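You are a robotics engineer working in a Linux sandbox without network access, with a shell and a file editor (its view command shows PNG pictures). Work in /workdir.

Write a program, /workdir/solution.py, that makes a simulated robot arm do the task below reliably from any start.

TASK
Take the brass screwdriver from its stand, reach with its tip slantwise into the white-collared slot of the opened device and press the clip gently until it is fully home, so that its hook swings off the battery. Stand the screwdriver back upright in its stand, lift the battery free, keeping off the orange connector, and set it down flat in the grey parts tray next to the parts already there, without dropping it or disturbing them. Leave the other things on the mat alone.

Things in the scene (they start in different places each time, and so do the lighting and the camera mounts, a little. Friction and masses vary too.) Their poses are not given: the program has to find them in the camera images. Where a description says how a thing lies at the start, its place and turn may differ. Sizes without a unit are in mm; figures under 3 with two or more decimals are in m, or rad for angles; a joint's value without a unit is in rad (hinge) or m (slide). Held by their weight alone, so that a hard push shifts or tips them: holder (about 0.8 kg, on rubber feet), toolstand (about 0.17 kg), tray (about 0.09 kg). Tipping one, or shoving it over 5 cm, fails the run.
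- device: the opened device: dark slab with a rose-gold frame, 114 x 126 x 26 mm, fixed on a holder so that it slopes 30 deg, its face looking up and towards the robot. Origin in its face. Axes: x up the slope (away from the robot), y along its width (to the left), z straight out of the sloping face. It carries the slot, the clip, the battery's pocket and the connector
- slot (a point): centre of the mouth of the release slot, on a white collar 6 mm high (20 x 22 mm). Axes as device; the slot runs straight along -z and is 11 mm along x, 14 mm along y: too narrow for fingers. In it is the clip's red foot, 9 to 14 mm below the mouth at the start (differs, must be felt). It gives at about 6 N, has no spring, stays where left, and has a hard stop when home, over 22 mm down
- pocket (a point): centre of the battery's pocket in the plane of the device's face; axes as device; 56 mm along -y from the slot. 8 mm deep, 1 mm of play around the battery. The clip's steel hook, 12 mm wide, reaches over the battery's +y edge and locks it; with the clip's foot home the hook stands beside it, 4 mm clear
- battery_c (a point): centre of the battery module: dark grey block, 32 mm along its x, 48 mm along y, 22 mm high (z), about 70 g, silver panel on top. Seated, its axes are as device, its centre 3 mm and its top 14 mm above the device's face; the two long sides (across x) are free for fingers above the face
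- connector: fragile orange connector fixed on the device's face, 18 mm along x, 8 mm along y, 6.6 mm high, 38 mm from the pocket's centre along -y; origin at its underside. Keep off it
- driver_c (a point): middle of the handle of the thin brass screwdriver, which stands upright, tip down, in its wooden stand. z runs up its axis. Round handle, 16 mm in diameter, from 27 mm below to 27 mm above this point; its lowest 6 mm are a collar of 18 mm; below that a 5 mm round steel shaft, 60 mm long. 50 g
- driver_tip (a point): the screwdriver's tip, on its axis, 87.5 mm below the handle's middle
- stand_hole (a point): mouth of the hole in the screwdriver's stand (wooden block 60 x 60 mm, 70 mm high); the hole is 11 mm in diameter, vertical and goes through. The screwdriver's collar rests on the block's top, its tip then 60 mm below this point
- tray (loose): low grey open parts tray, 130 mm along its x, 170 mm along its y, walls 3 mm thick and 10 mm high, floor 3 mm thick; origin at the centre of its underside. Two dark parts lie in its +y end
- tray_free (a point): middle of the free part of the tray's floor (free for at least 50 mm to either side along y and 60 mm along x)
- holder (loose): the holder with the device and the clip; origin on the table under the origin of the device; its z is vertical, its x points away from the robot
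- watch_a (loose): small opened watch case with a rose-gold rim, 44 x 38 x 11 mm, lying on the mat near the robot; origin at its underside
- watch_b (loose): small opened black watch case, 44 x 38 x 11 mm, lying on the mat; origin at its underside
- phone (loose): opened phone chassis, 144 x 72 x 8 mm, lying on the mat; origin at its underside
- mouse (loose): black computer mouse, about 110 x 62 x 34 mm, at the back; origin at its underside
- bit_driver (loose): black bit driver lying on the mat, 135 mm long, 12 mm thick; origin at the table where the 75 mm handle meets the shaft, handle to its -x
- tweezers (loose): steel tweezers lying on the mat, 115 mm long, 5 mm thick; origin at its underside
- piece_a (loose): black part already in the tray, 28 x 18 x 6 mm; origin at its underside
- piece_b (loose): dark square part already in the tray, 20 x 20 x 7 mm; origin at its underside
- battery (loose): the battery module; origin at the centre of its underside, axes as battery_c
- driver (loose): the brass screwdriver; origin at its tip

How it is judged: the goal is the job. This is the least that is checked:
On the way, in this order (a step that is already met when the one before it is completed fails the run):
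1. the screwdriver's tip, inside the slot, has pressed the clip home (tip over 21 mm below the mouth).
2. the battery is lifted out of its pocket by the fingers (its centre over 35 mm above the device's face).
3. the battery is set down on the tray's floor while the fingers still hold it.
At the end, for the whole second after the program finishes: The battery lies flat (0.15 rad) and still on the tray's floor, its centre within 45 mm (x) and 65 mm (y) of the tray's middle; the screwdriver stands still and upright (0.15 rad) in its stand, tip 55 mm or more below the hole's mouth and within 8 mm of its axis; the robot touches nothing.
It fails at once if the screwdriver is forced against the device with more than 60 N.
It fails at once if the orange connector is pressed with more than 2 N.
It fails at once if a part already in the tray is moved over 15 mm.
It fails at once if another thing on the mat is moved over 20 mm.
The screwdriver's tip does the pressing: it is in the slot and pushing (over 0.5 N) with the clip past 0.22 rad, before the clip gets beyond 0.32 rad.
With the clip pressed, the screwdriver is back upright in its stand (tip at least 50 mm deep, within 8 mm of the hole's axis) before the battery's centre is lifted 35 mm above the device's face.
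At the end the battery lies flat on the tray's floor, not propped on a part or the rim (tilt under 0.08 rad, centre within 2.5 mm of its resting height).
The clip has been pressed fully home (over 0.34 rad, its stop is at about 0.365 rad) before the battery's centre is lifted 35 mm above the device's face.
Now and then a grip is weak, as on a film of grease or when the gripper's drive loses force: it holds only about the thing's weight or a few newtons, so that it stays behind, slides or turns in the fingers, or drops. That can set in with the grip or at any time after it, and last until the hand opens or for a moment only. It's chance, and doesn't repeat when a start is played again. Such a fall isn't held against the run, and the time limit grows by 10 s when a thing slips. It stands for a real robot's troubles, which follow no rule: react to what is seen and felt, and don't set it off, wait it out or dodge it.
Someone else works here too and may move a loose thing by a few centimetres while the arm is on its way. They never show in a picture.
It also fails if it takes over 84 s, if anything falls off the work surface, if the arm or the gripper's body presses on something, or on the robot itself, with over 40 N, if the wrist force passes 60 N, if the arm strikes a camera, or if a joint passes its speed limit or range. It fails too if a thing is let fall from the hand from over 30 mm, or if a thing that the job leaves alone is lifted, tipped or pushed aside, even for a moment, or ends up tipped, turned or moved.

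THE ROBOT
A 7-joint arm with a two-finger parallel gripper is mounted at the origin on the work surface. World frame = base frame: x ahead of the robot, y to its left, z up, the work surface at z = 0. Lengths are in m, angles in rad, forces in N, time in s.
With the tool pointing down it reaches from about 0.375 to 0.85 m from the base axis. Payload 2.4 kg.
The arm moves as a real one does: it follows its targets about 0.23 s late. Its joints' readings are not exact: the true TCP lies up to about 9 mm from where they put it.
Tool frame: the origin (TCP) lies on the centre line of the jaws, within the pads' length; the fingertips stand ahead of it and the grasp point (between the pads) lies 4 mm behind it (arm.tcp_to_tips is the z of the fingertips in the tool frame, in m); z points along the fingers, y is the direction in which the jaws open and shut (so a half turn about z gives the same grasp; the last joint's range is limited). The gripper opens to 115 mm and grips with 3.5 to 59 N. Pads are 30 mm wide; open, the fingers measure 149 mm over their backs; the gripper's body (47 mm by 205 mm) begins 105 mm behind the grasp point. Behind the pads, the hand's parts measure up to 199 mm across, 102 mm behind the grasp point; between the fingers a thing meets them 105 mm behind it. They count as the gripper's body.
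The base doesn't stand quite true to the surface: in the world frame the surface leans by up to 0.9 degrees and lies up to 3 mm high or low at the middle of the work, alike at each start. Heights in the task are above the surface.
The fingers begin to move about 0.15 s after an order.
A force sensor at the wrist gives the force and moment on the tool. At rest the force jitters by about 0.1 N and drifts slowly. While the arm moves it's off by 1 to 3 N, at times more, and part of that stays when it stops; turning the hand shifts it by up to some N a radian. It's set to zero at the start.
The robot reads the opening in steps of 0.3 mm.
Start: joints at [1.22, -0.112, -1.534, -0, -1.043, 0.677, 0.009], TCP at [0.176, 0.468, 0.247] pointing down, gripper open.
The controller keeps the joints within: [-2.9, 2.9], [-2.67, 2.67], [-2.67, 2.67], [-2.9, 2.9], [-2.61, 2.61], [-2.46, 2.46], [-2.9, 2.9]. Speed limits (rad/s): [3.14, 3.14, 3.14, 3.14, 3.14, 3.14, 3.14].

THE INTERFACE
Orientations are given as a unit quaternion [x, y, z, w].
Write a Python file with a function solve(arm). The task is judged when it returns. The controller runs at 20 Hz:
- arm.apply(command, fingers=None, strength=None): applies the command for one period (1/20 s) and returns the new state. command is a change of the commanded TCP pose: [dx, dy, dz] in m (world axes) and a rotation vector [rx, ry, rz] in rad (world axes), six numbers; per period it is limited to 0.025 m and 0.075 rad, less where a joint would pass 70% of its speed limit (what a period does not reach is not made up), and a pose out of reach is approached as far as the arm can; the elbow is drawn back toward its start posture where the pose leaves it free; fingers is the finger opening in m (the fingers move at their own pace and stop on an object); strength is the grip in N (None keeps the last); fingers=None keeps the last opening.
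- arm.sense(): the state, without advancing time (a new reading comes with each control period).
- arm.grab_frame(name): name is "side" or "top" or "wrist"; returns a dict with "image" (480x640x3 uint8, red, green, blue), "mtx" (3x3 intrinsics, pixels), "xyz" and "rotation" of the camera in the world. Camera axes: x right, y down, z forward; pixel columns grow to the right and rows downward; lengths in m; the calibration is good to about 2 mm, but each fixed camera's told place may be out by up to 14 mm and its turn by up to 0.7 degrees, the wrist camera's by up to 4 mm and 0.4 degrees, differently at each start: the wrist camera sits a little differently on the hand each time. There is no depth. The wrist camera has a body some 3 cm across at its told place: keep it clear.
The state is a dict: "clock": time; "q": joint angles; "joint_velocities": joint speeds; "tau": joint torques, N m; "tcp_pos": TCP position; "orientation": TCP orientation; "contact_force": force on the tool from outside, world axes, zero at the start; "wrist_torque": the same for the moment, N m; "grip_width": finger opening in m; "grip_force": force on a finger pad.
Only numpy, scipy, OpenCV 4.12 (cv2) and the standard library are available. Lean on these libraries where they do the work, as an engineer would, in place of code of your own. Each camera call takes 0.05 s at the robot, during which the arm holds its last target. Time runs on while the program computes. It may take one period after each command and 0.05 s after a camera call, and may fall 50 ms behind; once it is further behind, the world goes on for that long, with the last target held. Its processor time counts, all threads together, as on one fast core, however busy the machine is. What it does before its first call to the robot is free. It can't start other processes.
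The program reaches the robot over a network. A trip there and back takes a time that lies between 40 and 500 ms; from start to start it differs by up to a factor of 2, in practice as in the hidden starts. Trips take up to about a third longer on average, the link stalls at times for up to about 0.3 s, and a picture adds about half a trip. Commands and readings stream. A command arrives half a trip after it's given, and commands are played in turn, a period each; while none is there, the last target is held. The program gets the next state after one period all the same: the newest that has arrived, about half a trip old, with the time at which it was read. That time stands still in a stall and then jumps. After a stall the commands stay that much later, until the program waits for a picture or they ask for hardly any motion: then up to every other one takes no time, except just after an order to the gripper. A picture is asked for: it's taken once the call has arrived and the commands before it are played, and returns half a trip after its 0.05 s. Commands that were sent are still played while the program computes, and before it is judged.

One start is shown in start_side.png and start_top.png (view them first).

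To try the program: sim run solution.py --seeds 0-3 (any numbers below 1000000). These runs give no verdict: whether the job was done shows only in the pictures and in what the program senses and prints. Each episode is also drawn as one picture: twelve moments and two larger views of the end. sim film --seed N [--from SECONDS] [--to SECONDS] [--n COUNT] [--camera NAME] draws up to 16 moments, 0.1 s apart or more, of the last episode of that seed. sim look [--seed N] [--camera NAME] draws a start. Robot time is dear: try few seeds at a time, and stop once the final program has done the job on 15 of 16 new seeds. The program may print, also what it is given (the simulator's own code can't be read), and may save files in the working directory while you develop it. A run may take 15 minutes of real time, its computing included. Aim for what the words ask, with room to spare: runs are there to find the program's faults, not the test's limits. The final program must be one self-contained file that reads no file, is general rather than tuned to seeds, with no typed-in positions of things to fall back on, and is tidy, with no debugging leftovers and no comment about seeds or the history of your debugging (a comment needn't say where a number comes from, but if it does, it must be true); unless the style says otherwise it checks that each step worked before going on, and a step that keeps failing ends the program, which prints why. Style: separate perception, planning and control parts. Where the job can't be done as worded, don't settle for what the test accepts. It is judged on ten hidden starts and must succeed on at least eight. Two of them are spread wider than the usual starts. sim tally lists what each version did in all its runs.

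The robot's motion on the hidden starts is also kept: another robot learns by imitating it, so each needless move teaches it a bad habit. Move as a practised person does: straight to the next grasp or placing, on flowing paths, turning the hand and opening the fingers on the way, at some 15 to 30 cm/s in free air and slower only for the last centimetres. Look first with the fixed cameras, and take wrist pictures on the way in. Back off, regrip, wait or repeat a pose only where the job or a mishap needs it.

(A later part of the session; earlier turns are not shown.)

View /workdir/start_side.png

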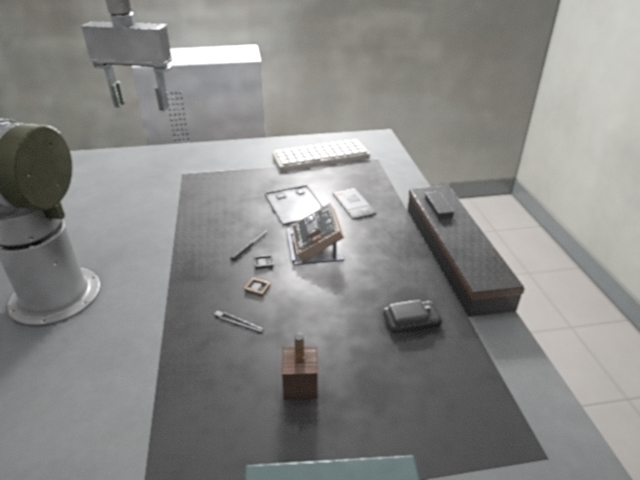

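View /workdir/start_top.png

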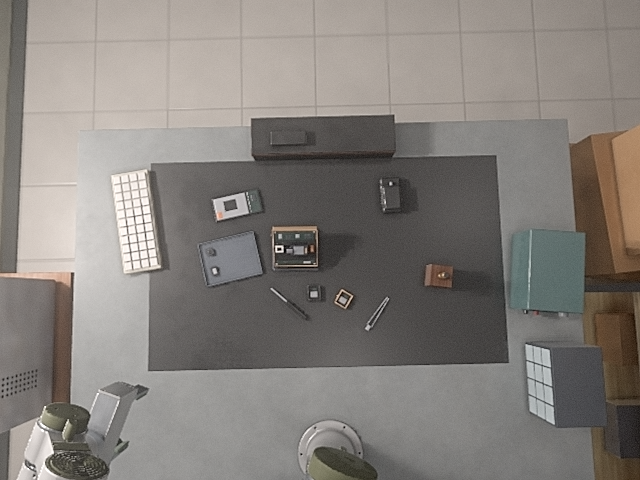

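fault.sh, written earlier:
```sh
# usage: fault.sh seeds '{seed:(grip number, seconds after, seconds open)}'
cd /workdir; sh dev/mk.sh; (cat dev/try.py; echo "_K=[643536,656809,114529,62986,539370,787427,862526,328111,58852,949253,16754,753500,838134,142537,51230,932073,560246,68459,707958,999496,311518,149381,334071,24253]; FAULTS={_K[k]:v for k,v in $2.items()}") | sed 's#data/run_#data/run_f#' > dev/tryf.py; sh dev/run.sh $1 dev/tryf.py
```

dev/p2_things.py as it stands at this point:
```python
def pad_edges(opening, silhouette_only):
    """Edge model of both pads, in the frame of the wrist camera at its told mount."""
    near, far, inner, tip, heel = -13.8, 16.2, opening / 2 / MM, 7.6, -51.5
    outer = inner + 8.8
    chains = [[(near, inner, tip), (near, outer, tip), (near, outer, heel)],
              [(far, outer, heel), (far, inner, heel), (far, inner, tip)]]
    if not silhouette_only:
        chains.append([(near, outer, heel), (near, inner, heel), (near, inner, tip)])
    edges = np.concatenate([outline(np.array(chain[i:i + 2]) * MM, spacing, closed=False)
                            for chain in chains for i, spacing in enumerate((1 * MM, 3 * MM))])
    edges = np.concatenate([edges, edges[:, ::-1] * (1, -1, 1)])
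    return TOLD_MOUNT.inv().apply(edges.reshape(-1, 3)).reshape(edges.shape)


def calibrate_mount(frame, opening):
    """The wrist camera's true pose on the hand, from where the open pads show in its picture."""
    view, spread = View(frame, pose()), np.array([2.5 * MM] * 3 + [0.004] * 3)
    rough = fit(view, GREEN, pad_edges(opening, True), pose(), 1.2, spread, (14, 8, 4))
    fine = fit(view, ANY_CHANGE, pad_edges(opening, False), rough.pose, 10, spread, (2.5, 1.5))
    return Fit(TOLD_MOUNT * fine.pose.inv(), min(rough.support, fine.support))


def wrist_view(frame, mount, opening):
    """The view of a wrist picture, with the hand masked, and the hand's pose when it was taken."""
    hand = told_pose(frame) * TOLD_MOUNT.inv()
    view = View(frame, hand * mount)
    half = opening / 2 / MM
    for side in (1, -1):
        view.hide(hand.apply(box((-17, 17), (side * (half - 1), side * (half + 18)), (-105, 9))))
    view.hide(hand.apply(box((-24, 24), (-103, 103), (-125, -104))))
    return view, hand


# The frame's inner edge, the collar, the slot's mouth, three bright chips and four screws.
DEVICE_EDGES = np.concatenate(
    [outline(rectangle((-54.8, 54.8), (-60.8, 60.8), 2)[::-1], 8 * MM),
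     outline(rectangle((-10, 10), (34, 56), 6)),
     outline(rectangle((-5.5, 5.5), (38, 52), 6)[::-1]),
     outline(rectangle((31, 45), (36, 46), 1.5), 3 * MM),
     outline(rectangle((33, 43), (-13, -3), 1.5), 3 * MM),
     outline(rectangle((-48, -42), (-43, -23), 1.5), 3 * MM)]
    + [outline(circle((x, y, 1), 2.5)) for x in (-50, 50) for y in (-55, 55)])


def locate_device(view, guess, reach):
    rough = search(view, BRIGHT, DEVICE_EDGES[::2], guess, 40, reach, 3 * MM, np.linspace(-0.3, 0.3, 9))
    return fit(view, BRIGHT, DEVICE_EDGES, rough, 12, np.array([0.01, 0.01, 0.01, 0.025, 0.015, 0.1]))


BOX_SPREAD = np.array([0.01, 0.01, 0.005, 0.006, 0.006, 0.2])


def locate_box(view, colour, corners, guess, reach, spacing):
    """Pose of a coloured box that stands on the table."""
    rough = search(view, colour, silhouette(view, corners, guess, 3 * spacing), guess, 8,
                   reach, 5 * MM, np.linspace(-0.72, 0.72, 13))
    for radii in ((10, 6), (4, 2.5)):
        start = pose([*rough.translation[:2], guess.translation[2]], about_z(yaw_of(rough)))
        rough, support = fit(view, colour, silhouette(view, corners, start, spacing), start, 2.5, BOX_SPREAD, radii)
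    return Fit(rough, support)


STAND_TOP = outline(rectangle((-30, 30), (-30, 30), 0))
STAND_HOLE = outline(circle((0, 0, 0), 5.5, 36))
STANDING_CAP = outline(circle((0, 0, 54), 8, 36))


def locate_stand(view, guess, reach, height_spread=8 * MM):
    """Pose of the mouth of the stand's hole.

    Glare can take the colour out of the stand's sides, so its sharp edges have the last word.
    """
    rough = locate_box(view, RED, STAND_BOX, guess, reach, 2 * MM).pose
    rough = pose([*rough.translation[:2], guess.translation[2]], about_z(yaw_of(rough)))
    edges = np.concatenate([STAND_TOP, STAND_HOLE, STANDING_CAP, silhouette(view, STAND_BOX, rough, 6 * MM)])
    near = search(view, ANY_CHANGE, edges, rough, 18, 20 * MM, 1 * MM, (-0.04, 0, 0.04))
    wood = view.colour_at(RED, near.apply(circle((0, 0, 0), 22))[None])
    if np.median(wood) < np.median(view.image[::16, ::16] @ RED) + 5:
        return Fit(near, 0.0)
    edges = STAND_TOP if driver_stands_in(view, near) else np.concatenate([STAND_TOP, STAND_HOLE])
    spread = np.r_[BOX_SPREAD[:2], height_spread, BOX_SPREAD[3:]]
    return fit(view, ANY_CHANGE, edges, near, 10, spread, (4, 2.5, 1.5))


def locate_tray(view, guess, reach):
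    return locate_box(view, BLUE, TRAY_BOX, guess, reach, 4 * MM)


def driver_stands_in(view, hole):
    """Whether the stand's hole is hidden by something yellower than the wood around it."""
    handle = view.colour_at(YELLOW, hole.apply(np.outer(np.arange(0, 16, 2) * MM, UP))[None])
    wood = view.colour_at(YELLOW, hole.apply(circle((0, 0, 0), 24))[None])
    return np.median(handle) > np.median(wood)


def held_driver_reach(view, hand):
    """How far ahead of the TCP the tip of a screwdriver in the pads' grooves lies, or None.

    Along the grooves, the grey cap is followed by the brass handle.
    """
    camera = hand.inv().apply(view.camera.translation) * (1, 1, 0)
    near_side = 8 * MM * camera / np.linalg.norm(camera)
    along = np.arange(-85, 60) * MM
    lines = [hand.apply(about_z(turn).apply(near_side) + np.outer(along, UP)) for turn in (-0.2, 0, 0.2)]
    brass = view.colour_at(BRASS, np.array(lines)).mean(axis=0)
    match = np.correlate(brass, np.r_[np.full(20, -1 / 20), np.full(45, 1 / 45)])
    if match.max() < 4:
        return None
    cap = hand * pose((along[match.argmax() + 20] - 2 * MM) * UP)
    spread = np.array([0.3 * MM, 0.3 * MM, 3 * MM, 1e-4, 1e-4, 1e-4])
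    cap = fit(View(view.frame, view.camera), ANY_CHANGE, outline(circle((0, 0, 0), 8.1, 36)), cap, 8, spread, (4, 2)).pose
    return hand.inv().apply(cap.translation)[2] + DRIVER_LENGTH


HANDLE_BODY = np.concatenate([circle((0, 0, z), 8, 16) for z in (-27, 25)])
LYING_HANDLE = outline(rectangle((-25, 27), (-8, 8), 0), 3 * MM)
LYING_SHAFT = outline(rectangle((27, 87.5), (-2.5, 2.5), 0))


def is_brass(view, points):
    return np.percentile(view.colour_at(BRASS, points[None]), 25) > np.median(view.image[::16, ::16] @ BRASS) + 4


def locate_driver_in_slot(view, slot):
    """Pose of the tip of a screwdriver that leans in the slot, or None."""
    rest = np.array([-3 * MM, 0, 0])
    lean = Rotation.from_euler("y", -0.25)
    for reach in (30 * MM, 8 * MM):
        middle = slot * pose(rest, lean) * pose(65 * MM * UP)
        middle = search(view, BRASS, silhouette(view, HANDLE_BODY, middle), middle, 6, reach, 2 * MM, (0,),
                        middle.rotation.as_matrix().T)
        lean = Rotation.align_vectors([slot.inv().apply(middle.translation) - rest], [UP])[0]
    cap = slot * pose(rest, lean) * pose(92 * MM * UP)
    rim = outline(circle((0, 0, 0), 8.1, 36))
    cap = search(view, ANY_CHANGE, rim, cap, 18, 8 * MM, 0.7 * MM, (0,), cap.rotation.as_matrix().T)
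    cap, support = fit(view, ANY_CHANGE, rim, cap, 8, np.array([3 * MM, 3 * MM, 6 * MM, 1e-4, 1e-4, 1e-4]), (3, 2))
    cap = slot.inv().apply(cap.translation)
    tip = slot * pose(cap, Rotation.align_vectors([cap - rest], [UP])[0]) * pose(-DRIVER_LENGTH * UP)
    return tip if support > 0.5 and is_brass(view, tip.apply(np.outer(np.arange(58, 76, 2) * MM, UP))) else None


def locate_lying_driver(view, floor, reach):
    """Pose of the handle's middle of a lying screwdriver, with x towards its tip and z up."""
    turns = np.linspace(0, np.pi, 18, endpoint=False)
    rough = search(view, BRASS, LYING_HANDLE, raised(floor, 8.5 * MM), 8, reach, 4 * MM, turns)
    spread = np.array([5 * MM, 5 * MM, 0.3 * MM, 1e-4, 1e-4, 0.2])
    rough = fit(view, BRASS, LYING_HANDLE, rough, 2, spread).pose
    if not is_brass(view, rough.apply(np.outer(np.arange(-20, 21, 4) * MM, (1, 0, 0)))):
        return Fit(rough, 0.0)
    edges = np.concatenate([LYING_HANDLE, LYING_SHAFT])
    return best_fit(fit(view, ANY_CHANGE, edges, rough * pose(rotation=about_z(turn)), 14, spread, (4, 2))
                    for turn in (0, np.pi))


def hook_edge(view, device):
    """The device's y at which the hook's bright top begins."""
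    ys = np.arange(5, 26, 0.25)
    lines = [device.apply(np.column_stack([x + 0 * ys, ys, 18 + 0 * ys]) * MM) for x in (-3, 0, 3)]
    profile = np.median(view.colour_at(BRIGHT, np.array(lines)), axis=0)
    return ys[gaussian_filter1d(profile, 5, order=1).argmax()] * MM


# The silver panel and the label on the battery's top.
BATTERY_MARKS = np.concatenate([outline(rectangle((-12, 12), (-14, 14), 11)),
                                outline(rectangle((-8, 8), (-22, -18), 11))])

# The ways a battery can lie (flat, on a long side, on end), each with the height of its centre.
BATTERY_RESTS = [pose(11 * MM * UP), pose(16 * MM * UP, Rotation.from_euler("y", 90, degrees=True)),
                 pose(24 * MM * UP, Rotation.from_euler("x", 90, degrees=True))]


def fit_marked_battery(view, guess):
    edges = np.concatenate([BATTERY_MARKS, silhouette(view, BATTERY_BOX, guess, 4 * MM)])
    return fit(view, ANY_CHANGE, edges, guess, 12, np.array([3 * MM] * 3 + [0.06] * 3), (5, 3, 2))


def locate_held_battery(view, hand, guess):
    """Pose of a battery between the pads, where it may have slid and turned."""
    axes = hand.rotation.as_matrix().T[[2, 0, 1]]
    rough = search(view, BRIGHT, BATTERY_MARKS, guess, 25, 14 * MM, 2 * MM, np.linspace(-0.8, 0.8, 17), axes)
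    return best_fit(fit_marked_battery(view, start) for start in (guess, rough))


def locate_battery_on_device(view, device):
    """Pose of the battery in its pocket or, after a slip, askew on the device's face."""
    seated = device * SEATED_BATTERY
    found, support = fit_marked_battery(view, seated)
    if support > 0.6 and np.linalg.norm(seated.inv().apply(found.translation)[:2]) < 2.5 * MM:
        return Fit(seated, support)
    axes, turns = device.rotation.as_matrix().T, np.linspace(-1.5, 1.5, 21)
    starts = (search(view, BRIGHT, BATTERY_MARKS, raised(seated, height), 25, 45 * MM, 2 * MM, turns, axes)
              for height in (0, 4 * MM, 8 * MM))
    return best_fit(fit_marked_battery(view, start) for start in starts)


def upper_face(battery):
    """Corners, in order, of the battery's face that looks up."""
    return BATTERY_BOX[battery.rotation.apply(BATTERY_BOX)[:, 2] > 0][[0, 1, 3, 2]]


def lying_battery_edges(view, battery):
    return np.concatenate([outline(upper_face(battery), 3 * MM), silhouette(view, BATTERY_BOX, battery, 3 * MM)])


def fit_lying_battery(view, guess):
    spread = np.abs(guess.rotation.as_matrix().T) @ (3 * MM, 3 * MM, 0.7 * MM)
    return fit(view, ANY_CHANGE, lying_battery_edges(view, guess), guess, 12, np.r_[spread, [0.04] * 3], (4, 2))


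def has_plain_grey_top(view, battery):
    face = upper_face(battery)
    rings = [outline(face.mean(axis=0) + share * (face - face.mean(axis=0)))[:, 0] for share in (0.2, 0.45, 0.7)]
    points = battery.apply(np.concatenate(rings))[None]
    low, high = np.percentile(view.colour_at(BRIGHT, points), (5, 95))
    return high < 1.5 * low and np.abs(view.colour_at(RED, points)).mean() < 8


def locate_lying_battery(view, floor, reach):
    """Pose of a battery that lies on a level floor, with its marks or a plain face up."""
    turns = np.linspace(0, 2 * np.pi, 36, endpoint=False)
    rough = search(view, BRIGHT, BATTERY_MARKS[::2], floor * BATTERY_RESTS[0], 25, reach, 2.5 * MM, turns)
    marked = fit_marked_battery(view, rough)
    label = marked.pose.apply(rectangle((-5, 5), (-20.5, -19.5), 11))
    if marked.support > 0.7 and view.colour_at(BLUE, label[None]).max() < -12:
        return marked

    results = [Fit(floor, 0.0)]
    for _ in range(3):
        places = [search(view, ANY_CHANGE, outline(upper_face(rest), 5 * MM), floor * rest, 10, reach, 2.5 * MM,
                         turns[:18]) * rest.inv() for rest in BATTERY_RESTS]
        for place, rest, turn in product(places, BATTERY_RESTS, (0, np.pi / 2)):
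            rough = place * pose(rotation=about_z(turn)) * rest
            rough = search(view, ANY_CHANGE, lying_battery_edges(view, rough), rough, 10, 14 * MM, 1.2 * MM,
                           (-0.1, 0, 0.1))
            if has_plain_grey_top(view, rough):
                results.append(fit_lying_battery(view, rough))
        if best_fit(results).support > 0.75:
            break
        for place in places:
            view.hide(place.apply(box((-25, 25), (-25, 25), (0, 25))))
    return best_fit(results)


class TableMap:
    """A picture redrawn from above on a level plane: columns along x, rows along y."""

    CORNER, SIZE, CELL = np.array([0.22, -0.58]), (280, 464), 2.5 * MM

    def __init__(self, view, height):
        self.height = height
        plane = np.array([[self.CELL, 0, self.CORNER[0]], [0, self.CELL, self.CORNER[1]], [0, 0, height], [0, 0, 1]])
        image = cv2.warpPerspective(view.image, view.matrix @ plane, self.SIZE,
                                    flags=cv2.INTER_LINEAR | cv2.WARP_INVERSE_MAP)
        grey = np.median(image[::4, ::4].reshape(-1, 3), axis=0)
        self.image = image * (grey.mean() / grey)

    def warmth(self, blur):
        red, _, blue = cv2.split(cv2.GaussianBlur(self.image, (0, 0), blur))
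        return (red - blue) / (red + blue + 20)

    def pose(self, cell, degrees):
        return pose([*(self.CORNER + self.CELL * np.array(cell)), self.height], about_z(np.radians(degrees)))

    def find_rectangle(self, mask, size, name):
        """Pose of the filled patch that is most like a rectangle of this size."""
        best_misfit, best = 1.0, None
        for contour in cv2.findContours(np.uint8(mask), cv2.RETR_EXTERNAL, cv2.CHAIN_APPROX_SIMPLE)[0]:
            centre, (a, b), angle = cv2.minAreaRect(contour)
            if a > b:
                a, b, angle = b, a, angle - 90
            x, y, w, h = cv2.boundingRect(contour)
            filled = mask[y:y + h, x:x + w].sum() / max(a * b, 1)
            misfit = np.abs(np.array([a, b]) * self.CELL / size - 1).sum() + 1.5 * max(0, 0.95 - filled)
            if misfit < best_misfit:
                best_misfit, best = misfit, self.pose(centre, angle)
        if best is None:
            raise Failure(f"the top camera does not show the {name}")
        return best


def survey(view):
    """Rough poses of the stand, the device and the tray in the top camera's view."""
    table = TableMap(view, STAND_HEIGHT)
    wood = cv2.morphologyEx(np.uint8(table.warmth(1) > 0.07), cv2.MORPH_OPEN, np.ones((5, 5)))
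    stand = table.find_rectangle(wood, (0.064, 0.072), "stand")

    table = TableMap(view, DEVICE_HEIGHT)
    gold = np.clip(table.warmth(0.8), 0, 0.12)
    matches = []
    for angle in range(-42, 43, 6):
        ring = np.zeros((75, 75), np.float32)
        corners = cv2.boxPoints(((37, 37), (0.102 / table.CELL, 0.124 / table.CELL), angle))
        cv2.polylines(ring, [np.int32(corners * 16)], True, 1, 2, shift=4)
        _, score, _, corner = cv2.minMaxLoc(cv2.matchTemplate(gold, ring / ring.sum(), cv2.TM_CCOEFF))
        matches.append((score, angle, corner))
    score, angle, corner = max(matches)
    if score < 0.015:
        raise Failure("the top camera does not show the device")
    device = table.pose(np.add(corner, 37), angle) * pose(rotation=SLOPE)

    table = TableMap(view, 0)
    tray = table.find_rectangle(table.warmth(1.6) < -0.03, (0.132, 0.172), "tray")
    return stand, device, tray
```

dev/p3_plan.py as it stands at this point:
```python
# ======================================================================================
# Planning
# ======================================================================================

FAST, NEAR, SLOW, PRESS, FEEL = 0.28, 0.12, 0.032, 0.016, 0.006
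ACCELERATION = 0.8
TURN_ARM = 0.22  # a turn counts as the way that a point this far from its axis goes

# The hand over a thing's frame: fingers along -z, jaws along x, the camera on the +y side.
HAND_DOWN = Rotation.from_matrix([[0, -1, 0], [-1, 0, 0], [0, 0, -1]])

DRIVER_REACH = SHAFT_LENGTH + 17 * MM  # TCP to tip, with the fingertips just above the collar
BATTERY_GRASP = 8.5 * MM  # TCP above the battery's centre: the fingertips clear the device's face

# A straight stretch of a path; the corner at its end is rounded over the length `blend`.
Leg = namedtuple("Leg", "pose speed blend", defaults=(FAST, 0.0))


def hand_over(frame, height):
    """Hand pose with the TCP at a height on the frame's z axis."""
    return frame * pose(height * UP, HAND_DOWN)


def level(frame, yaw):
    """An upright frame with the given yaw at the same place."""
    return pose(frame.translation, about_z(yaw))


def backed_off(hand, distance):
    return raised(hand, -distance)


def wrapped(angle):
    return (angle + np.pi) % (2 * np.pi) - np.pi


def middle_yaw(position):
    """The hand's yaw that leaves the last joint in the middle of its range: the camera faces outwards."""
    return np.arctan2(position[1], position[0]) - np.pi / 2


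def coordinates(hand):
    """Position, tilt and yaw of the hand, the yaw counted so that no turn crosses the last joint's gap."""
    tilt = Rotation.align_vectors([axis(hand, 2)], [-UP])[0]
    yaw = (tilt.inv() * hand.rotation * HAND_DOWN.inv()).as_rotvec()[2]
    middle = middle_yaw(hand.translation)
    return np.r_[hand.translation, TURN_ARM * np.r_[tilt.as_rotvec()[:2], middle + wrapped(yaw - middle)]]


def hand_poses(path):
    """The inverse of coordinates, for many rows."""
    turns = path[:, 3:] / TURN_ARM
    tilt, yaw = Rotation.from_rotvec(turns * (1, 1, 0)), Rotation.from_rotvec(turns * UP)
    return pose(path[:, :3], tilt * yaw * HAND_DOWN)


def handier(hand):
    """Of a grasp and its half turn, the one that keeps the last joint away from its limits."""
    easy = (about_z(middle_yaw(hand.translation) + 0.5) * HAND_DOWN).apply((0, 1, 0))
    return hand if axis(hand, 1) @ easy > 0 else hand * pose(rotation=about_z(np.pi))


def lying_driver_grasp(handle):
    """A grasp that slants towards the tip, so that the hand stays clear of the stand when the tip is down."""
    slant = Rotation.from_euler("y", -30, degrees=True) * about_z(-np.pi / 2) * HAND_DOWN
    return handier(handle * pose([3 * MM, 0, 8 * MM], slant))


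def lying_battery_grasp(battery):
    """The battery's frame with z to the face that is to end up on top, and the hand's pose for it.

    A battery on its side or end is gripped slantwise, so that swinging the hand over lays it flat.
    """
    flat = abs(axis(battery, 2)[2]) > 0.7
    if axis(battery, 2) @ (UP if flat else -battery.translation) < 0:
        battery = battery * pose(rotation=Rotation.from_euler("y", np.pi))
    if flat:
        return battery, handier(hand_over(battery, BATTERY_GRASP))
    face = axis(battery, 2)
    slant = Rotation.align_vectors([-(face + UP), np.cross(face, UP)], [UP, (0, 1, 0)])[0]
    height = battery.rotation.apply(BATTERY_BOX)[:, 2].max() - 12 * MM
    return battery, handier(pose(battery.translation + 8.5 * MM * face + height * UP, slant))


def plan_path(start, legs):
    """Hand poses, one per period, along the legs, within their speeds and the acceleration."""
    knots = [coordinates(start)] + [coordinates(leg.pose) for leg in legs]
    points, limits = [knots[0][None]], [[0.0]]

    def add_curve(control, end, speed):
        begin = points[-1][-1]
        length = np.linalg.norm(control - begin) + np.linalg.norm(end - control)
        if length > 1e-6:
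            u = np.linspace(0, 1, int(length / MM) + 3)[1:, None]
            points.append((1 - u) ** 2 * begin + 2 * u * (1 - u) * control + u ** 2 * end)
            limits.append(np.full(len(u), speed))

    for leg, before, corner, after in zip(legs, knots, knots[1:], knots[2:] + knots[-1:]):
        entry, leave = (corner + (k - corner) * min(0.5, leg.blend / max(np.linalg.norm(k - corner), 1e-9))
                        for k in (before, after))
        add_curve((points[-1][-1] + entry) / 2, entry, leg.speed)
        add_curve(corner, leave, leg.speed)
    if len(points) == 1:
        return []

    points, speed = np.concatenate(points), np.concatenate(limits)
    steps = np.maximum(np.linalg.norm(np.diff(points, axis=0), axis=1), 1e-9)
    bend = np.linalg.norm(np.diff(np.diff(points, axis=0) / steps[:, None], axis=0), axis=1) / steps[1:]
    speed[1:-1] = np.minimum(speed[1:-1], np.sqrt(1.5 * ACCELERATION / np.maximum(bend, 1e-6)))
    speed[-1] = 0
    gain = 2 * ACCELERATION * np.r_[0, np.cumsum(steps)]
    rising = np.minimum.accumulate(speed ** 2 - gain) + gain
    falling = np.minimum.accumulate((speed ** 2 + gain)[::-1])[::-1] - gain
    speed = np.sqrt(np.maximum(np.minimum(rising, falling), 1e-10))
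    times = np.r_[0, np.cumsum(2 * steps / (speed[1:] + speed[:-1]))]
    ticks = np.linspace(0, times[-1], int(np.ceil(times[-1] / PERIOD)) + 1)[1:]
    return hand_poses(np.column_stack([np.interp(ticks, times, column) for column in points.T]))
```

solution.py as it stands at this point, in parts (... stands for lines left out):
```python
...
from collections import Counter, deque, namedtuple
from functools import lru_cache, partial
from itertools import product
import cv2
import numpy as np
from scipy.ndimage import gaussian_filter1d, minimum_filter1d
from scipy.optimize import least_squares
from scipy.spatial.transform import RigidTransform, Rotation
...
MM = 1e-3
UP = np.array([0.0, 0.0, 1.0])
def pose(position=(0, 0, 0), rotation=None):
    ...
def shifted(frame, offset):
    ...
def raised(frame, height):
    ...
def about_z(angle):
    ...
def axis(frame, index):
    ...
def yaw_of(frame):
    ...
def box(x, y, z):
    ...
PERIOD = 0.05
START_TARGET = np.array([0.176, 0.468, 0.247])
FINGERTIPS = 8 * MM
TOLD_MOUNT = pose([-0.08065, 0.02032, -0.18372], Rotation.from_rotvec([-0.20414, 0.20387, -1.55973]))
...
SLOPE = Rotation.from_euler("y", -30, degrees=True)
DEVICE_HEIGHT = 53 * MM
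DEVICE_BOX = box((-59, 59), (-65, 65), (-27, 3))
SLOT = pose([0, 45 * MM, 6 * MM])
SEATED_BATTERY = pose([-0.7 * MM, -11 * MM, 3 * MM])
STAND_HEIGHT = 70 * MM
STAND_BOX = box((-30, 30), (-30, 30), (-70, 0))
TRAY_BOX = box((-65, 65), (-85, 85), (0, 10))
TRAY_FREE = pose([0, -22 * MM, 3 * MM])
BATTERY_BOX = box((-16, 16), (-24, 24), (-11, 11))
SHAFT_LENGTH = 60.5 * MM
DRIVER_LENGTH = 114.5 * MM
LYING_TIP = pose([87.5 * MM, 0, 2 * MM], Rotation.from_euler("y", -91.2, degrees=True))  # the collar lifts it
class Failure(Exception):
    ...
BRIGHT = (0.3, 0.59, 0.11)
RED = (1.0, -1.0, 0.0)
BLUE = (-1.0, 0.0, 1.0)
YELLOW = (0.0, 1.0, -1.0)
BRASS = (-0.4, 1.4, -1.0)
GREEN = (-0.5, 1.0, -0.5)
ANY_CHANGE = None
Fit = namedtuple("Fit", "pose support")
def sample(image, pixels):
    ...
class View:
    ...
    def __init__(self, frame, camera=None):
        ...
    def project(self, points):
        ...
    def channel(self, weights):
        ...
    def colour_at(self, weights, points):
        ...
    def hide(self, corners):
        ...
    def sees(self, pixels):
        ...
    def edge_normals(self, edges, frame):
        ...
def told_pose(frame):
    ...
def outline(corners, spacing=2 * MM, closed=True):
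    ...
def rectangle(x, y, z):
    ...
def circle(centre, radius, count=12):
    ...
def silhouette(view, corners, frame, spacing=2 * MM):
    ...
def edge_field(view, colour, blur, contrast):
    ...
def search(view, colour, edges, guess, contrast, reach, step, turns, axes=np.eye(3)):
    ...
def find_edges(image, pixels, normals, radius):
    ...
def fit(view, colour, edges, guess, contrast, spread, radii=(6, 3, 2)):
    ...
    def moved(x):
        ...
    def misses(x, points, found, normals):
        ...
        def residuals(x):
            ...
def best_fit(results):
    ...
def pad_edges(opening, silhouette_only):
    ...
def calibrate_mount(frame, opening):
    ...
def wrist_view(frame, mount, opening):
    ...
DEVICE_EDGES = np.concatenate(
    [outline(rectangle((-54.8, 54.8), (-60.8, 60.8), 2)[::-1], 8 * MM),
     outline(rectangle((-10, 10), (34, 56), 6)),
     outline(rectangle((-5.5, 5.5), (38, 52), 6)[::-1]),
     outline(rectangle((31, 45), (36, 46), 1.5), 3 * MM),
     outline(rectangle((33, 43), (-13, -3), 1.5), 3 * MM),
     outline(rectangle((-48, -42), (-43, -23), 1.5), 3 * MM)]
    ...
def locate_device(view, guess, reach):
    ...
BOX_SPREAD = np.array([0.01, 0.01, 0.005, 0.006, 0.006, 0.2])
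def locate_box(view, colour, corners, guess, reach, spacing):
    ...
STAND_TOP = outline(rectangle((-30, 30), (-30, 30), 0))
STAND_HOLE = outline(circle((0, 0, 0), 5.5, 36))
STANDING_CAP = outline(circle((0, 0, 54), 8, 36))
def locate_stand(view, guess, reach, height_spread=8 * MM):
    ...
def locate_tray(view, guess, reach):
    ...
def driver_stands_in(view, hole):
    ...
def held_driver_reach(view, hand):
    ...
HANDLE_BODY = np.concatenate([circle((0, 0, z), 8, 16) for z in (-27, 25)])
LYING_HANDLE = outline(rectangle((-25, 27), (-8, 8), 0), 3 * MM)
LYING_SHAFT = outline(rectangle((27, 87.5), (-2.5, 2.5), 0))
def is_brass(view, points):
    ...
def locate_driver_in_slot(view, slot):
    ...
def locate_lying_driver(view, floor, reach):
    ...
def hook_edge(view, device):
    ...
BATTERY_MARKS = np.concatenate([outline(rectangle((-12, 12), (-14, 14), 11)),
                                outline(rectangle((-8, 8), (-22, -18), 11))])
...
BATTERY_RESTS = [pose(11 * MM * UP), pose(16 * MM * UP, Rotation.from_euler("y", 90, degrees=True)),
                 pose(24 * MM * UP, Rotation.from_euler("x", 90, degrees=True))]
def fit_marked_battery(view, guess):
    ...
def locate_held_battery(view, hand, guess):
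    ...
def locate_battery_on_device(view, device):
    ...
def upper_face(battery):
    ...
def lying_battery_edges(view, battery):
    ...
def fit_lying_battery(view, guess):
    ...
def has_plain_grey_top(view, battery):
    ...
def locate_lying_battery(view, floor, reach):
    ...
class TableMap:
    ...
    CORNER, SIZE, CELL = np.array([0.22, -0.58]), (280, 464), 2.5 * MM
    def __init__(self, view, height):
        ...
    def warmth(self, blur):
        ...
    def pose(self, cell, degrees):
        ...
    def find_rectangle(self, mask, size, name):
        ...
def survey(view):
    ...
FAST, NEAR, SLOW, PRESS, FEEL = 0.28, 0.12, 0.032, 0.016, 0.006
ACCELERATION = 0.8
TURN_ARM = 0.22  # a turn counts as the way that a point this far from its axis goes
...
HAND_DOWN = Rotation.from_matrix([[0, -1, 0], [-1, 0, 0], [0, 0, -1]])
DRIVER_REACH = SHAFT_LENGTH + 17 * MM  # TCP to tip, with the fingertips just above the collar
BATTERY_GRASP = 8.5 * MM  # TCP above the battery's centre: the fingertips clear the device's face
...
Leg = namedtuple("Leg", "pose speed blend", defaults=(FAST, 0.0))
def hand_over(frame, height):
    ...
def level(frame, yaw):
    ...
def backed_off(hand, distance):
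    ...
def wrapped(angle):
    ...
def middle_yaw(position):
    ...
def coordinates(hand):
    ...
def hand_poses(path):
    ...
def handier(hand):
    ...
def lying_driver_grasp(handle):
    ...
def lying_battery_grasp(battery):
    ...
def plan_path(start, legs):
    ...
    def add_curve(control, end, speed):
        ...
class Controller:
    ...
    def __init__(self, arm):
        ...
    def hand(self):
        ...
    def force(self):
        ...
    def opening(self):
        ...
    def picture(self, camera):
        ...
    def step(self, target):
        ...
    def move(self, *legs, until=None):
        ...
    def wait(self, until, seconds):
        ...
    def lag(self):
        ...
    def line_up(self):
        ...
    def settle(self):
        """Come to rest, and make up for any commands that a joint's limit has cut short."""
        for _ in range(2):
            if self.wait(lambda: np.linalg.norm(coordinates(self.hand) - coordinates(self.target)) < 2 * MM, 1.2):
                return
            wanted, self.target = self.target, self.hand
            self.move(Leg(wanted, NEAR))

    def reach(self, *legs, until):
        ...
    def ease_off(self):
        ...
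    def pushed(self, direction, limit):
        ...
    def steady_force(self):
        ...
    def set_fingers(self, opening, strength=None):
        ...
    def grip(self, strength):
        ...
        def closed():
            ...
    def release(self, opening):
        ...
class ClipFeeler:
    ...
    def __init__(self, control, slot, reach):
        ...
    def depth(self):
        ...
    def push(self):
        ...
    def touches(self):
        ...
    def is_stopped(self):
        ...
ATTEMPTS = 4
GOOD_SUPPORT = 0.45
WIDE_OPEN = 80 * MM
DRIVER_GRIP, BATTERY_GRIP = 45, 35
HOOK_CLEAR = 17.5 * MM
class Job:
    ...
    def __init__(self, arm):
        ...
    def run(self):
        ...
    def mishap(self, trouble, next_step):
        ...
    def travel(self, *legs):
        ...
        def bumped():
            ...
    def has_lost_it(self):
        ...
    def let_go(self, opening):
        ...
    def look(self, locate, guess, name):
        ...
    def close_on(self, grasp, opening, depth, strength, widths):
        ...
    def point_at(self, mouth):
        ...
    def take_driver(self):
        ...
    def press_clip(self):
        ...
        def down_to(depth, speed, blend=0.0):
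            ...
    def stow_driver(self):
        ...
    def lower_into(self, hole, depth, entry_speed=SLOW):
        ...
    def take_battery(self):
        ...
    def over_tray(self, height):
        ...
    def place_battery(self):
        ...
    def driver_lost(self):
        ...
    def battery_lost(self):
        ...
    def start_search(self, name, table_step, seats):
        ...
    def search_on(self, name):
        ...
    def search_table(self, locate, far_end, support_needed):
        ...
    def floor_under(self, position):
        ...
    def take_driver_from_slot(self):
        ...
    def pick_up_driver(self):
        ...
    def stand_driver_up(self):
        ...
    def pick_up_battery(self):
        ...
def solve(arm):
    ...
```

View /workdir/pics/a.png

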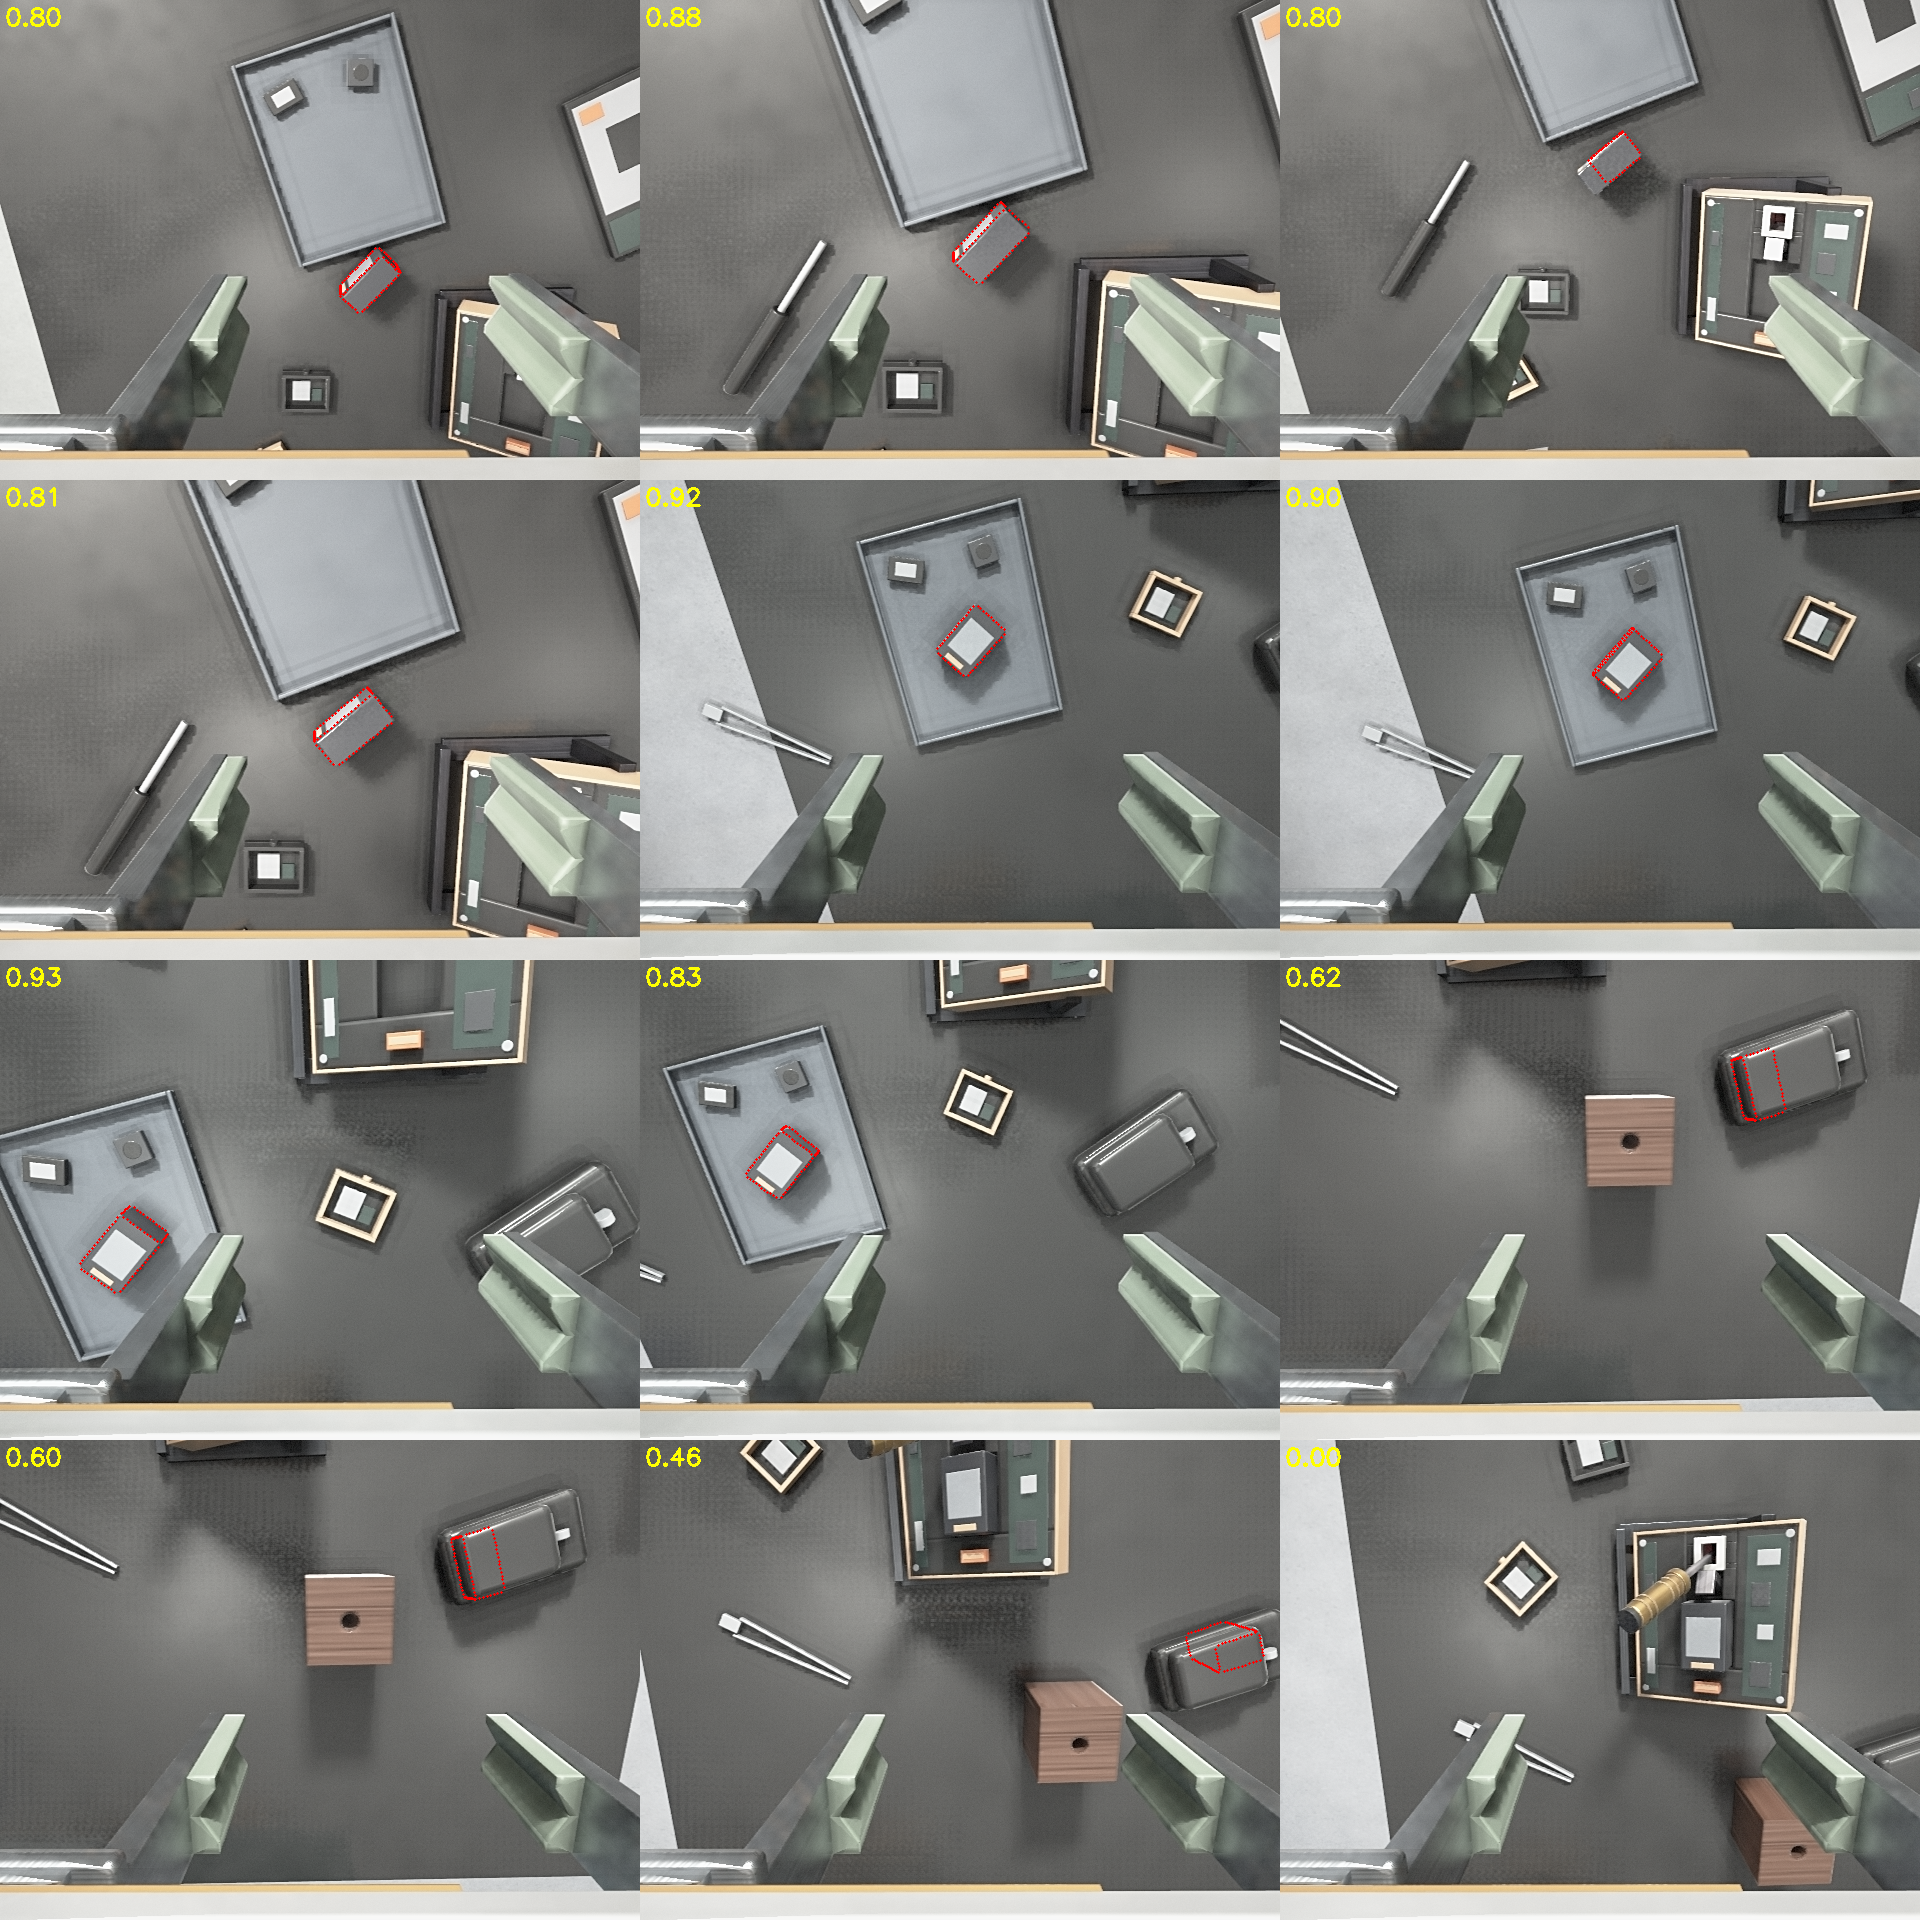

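```bash
cd /workdir; python3 - <<'E'
s=open('dev/p2_things.py').read()
s=s.replace("""    for _ in range(3):
        places""","""    for _ in range(2):
        places""").replace("floor * rest, 10, reach, 2.5 * MM","floor * rest, 10, reach, 3 * MM").replace("25, reach, 2.5 * MM, turns)","25, reach, 3 * MM, turns)")
s=s.replace("""                results.append(fit_lying_battery(view, rough))
""","""                found, support = fit_lying_battery(view, rough)
                doubt = 0.15 if rest is BATTERY_RESTS[2] else 0  # an end also fits three edges of a larger face
                results.append(Fit(marks_outwards(view, found), support - doubt))
""")
s=s.replace('''def locate_lying_battery''','''def marks_outwards(view, battery):
    """The pose of a battery with a plain face up, turned so that z comes out of the face with the marks."""
    over = pose(rotation=Rotation.from_euler("y", np.pi))
    if battery.inv().apply(view.camera.translation)[2] < 0:
        battery = battery * over
    facing, top = view.colour_at(BRIGHT, battery.apply([11 * MM * UP, upper_face(battery).mean(axis=0)])[None])[0]
    return battery if facing > 1.4 * top else battery * over


def locate_lying_battery''')
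open('dev/p2_things.py','w').write(s)
s=open('dev/p3_plan.py').read()
s=s.replace("""    flat = abs(axis(battery, 2)[2]) > 0.7
    if axis(battery, 2) @ (UP if flat else -battery.translation) < 0:
        battery = battery * pose(rotation=Rotation.from_euler("y", np.pi))
    if flat:""","""    if axis(battery, 2)[2] < -0.7:
        battery = battery * pose(rotation=Rotation.from_euler("y", np.pi))
    if axis(battery, 2)[2] > 0.7:""")
open('dev/p3_plan.py','w').write(s)
E
sed -i "/_wrap('fit_lying/d" dev/spy.py
sh dev/fault.sh 2-9 '{2:(1,2.0,0.3),3:(2,1.1,0.3),4:(1,2.0,0.35),5:(2,1.0,0.35),6:(2,1.4,0.3),7:(2,1.8,0.25),8:(2,2.2,0.25),9:(1,0.9,"weak")}' | cut -c1-1100
```

```text
seed 2: ran (58.16 s, 0.37 s of it while the program computed)
  {'wrist_N': 27.29, 'joint_speed': 0.5}
    FAULT at 7.3333
    8.5 s: the screwdriver has slipped out of the fingers
    Done: the screwdriver is in its stand and the battery lies in the tray.
    key 114529
    mount s0.72 | stand[446.6 -346.7 63.9 -15.6 s0.66] | lying_driver[325.6 -53.6 4.3 -93.7 s0.82] | lying_driver[327.5 -50.4 4.3 -94.8 s0.76] | touch 3.0 early | stand[446.4 -353.6 62.2 -16.0 s0.93] | touch 8.9 early | stand[446.2 -345.2 63.5 -15.5 s0.91] | device[523.7 -55.4 48.2 -13.7 s0.92] | L=73.9 | PRESS True 9.4..22.9 F6.1/10.7 | stand[443.3 -345.0 63.4 -16.0 s0.84] | L=74.0 | touch 10.3 early | device[524.1 -53.4 47.2 -13.7 s1.00] | hook=19.5 | battery_on_device[519.4 -63.6 49.5 -13.7 s0.85] | tray[422.1 167.6 -4.3 5.5 s0.99] | held[ 0.2 -0.5 -0.1][-1.7 -0.4  0.3] s0.91 | touch 10.0 early
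seed 3: ran (35.34 s, 0.34 s of it while the program computed)
  {'wrist_N': 13.83, 'joint_speed': 0.42}
    22.1 s: the battery has slipped out of the fingers
    29.4 s: the battery was not felt to rest on the tray's floor
    Done: the screwdriver is in its stand and the battery lies in the tray.
    key 62986
    mount s0.65 | stand[585.9 -260.5 63.6 1.1 s0.94] | device[505.9 -77.8 46.9 2.7 s0.92] | L=77.9 | PRESS True 13.7..26.6 F6.3/10.1 | stand[582.9 -259.2 63.3 0.9 s0.91] | L=78.3 | touch 6.3 early | device[506.6 -75.2 47.1 2.8 s0.97] | hook=19.8 | battery_on_device[505.1 -86.3 49.3 2.8 s0.91] | device[507.0 -75.0 47.2 2.8 s0.96] | battery_on_device[505.5 -86.1 49.4 2.8 s0.91] | tray[483.4 332.6 -4.8 18.3 s0.97] | held[ 0.2 -1.  -0.3][-1.5 -0.   0.1] s0.87 | touch 28.4 early | tray[483.3 332.6 -4.4 18.2 s0.97] | held[ 0.2 -1.  -0.3][-1.4  0.  -0. ] s0.87 | touch 10.3 early
seed 4: ran (64.41 s, 0.53 s of it while the program computed)
  {'wrist_N': 21.76, 'joint_speed': 0.38}
    FAULT at 5.45
    11.1 s: the clip was not felt to reach its stop, so the grip is taken afresh
    11.5 s: the screwdriver has slipped out of the fingers
    Done: the screwdriver is in its stand and the battery lies in the tray.
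    key 539370
    mount s0.75 | stand[519.6 346.9 65.8 -1.0 s0.97] | device[635.6 65.2 48.8 -14.3 s0.97] | L=60.7 | device[635.9 65.5 48.5 -14.3 s1.00] | inslot False | lying_driver[539.3 109.1 3.9 62.1 s0.69] | lying_driver[540.0 109.8 3.9 62.0 s0.67] | stand[513.2 355.2 65.8 -2.8 s0.88] | touch 34.4 early | touch 6.5 early | stand[520.0 347.1 65.1 -1.8 s0.98] | device[635.9 65.5 49.0 -14.3 s0.91] | L=81.3 | PRESS True 16.6..30.7 F5.5/9.6 | stand[518.8 346.3 64.3 -2.0 s0.86] | L=80.6 | touch 4.4 early | device[637.1 66.9 47.6 -14.7 s1.00] | hook=19.8 | battery_on_device[632.2 56.9 50.0 -14.7 s0.89] | tray[460.7 -362.4 -6.4 -5.3 s0.86] | held[ 0.   0.2 -0.3][-1.6  0.   0.2] s0.81 | touch 10.8 early
seed 5: ran (29.97 s, 0.17 s of it while the program computed)
  {'wrist_N': 13.89, 'joint_speed': 0.31}
    FAULT at 23.8
    Done: the screwdriver is in its stand and the battery lies in the tray.
    key 787427
    mount s0.66 | stand[517.6 -318.9 62.6 -12.0 s0.85] | device[625.8 77.2 48.3 -7.2 s0.99] | L=76.6 | PRESS True 13.1..27.2 F6.0/9.5 | stand[515.4 -317.4 62.6 -11.7 s0.85] | L=76.5 | touch 7.9 early | device[626.1 78.4 47.2 -7.3 s0.99] | hook=19.8 | battery_on_device[622.6 67.8 49.6 -7.3 s0.90] | tray[405.6 347.3 -3.9 13.7 s0.88] | held[-1.1  0.1 -3.6][-1.2 12.6 -0.1] s0.86 | touch 10.3 early
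seed 6: ran (40.54 s, 1.02 s of it while the program computed)
  {'wrist_N': 14.99, 'joint_speed': 0.41}
    FAULT at 23.1333
    24.4 s: the battery has slipped out of the fingers
    Done: the screwdriver is in its stand and the battery lies in the tray.
    key 862526
    mount s0.72 | stand[580.8 -222.9 62.7 16.0 s0.88] | device[647.9 47.3 47.9 -4.1 s0.98] | L=78.9 | PRESS True 15.0..28.9 F6.8/9.6 | stand[578.3 -222.2 62.1 16.2 s0.85] | L=78.0 | touch 7.0 early | device[649.5 48.8 46.4 -4.8 s0.97] | hook=19.8 | battery_on_device[646.4 38.1 48.8 -4.8 s0.94] | lying_battery[523.0 142.7 4.4 -56.6 s0.86] | lying_battery[523.5 146.2 3.8 -55.4 s0.79] | touch 2.7 early | tray[513.7 254.4 -4.7 20.5 s0.99] | held[ -0.7 -11.3   0.5][-9.   1.7 -0.5] s0.41 | touch 9.9 early
seed 7: ran (37.38 s, 0.33 s of it while the program computed)
  {'wrist_N': 13.35, 'joint_speed': 0.4}
    FAULT at 21.7417
    23.0 s: the battery has slipped out of the fingers
    Done: the screwdriver is in its stand and the battery lies in the tray.
    key 328111
    mount s0.68 | stand[591.5 312.8 67.4 -9.7 s0.77] | device[628.5 -46.6 47.2 -9.4 s0.89] | L=82.0 | PRESS True 15.4..28.1 F6.1/9.7 | stand[589.8 310.6 64.6 -10.2 s0.88] | L=81.6 | touch 5.4 early | device[629.7 -44.7 46.1 -9.9 s0.99] | hook=19.8 | battery_on_device[625.8 -55.1 48.4 -9.9 s0.88] | tray[414.0 -171.4 -4.1 2.0 s0.93] | lying_battery[417.7 -176.3 7.7 -54.1 s0.92] | lying_battery[418.6 -176.8 7.9 -53.9 s0.88] | tray[414.2 -171.3 -4.9 2.0 s0.90] | held[0.3 0.  0.9][-1.4  0.3 -0.3] s0.82 | touch 9.0 early
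seed 8: ran (53.98 s, 0.69 s of it while the program computed)
  {'wrist_N': 17.52, 'joint_speed': 0.43}
    FAULT at 23.7083
    25.0 s: the battery has slipped out of the fingers
    34.9 s: the battery has slipped out of the fingers
    Done: the screwdriver is in its stand and the battery lies in the tray.
    key 58852
    mount s0.75 | stand[401.8 -328.6 65.2 -11.0 s0.82] | device[627.0 -73.4 45.5 9.9 s0.98] | L=78.7 | PRESS True 14.6..27.6 F5.4/8.1 | stand[400.0 -326.8 65.2 -10.9 s0.83] | L=78.3 | touch 5.9 early | device[627.6 -71.3 45.2 9.9 s1.00] | hook=19.8 | battery_on_device[627.5 -82.6 47.3 9.9 s0.88] | tray[458.6 219.0 -4.9 -3.1 s0.93] | lying_battery[429.8 186.3 8.8 55.8 s0.91] | lying_battery[431.4 187.0 7.7 56.2 s0.88] | lying_battery[426.1 184.4 9.6 56.6 s0.83] | lying_battery[426.8 185.2 9.0 56.9 s0.82] | tray[458.3 219.1 -4.8 -3.4 s0.97] | held[ 0.  -0.3  1.2][1.3 0.5 0.3] s0.92 | touch 9.5 early
seed 9: ran (27.77 s, 0.21 s of it while the program computed)
  {'wrist_N': 15.25, 'joint_speed': 0.29}
    Done: the screwdriver is in its stand and the battery lies in the tray.
    key 949253
    mount s0.78 | stand[520.2 -240.5 62.9 70.1 s0.95] | device[620.0 11.2 45.6 9.5 s0.97] | L=80.7 | PRESS True 14.1..34.3 F5.5/8.3 | stand[517.5 -239.1 62.1 70.0 s0.87] | L=76.0 | touch 6.5 early | device[620.7 12.5 45.0 9.5 s1.00] | hook=19.8 | battery_on_device[620.5 1.3 47.2 9.5 s0.90] | tray[593.5 293.2 -7.2 11.2 s0.85] | held[ 0.2 -1.1 -2.4][-1.   0.1 -0.1] s0.90 | touch 13.0 early
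seed 2 drawn, picture: /workdir/pics/film_78_2.png
8 run
```

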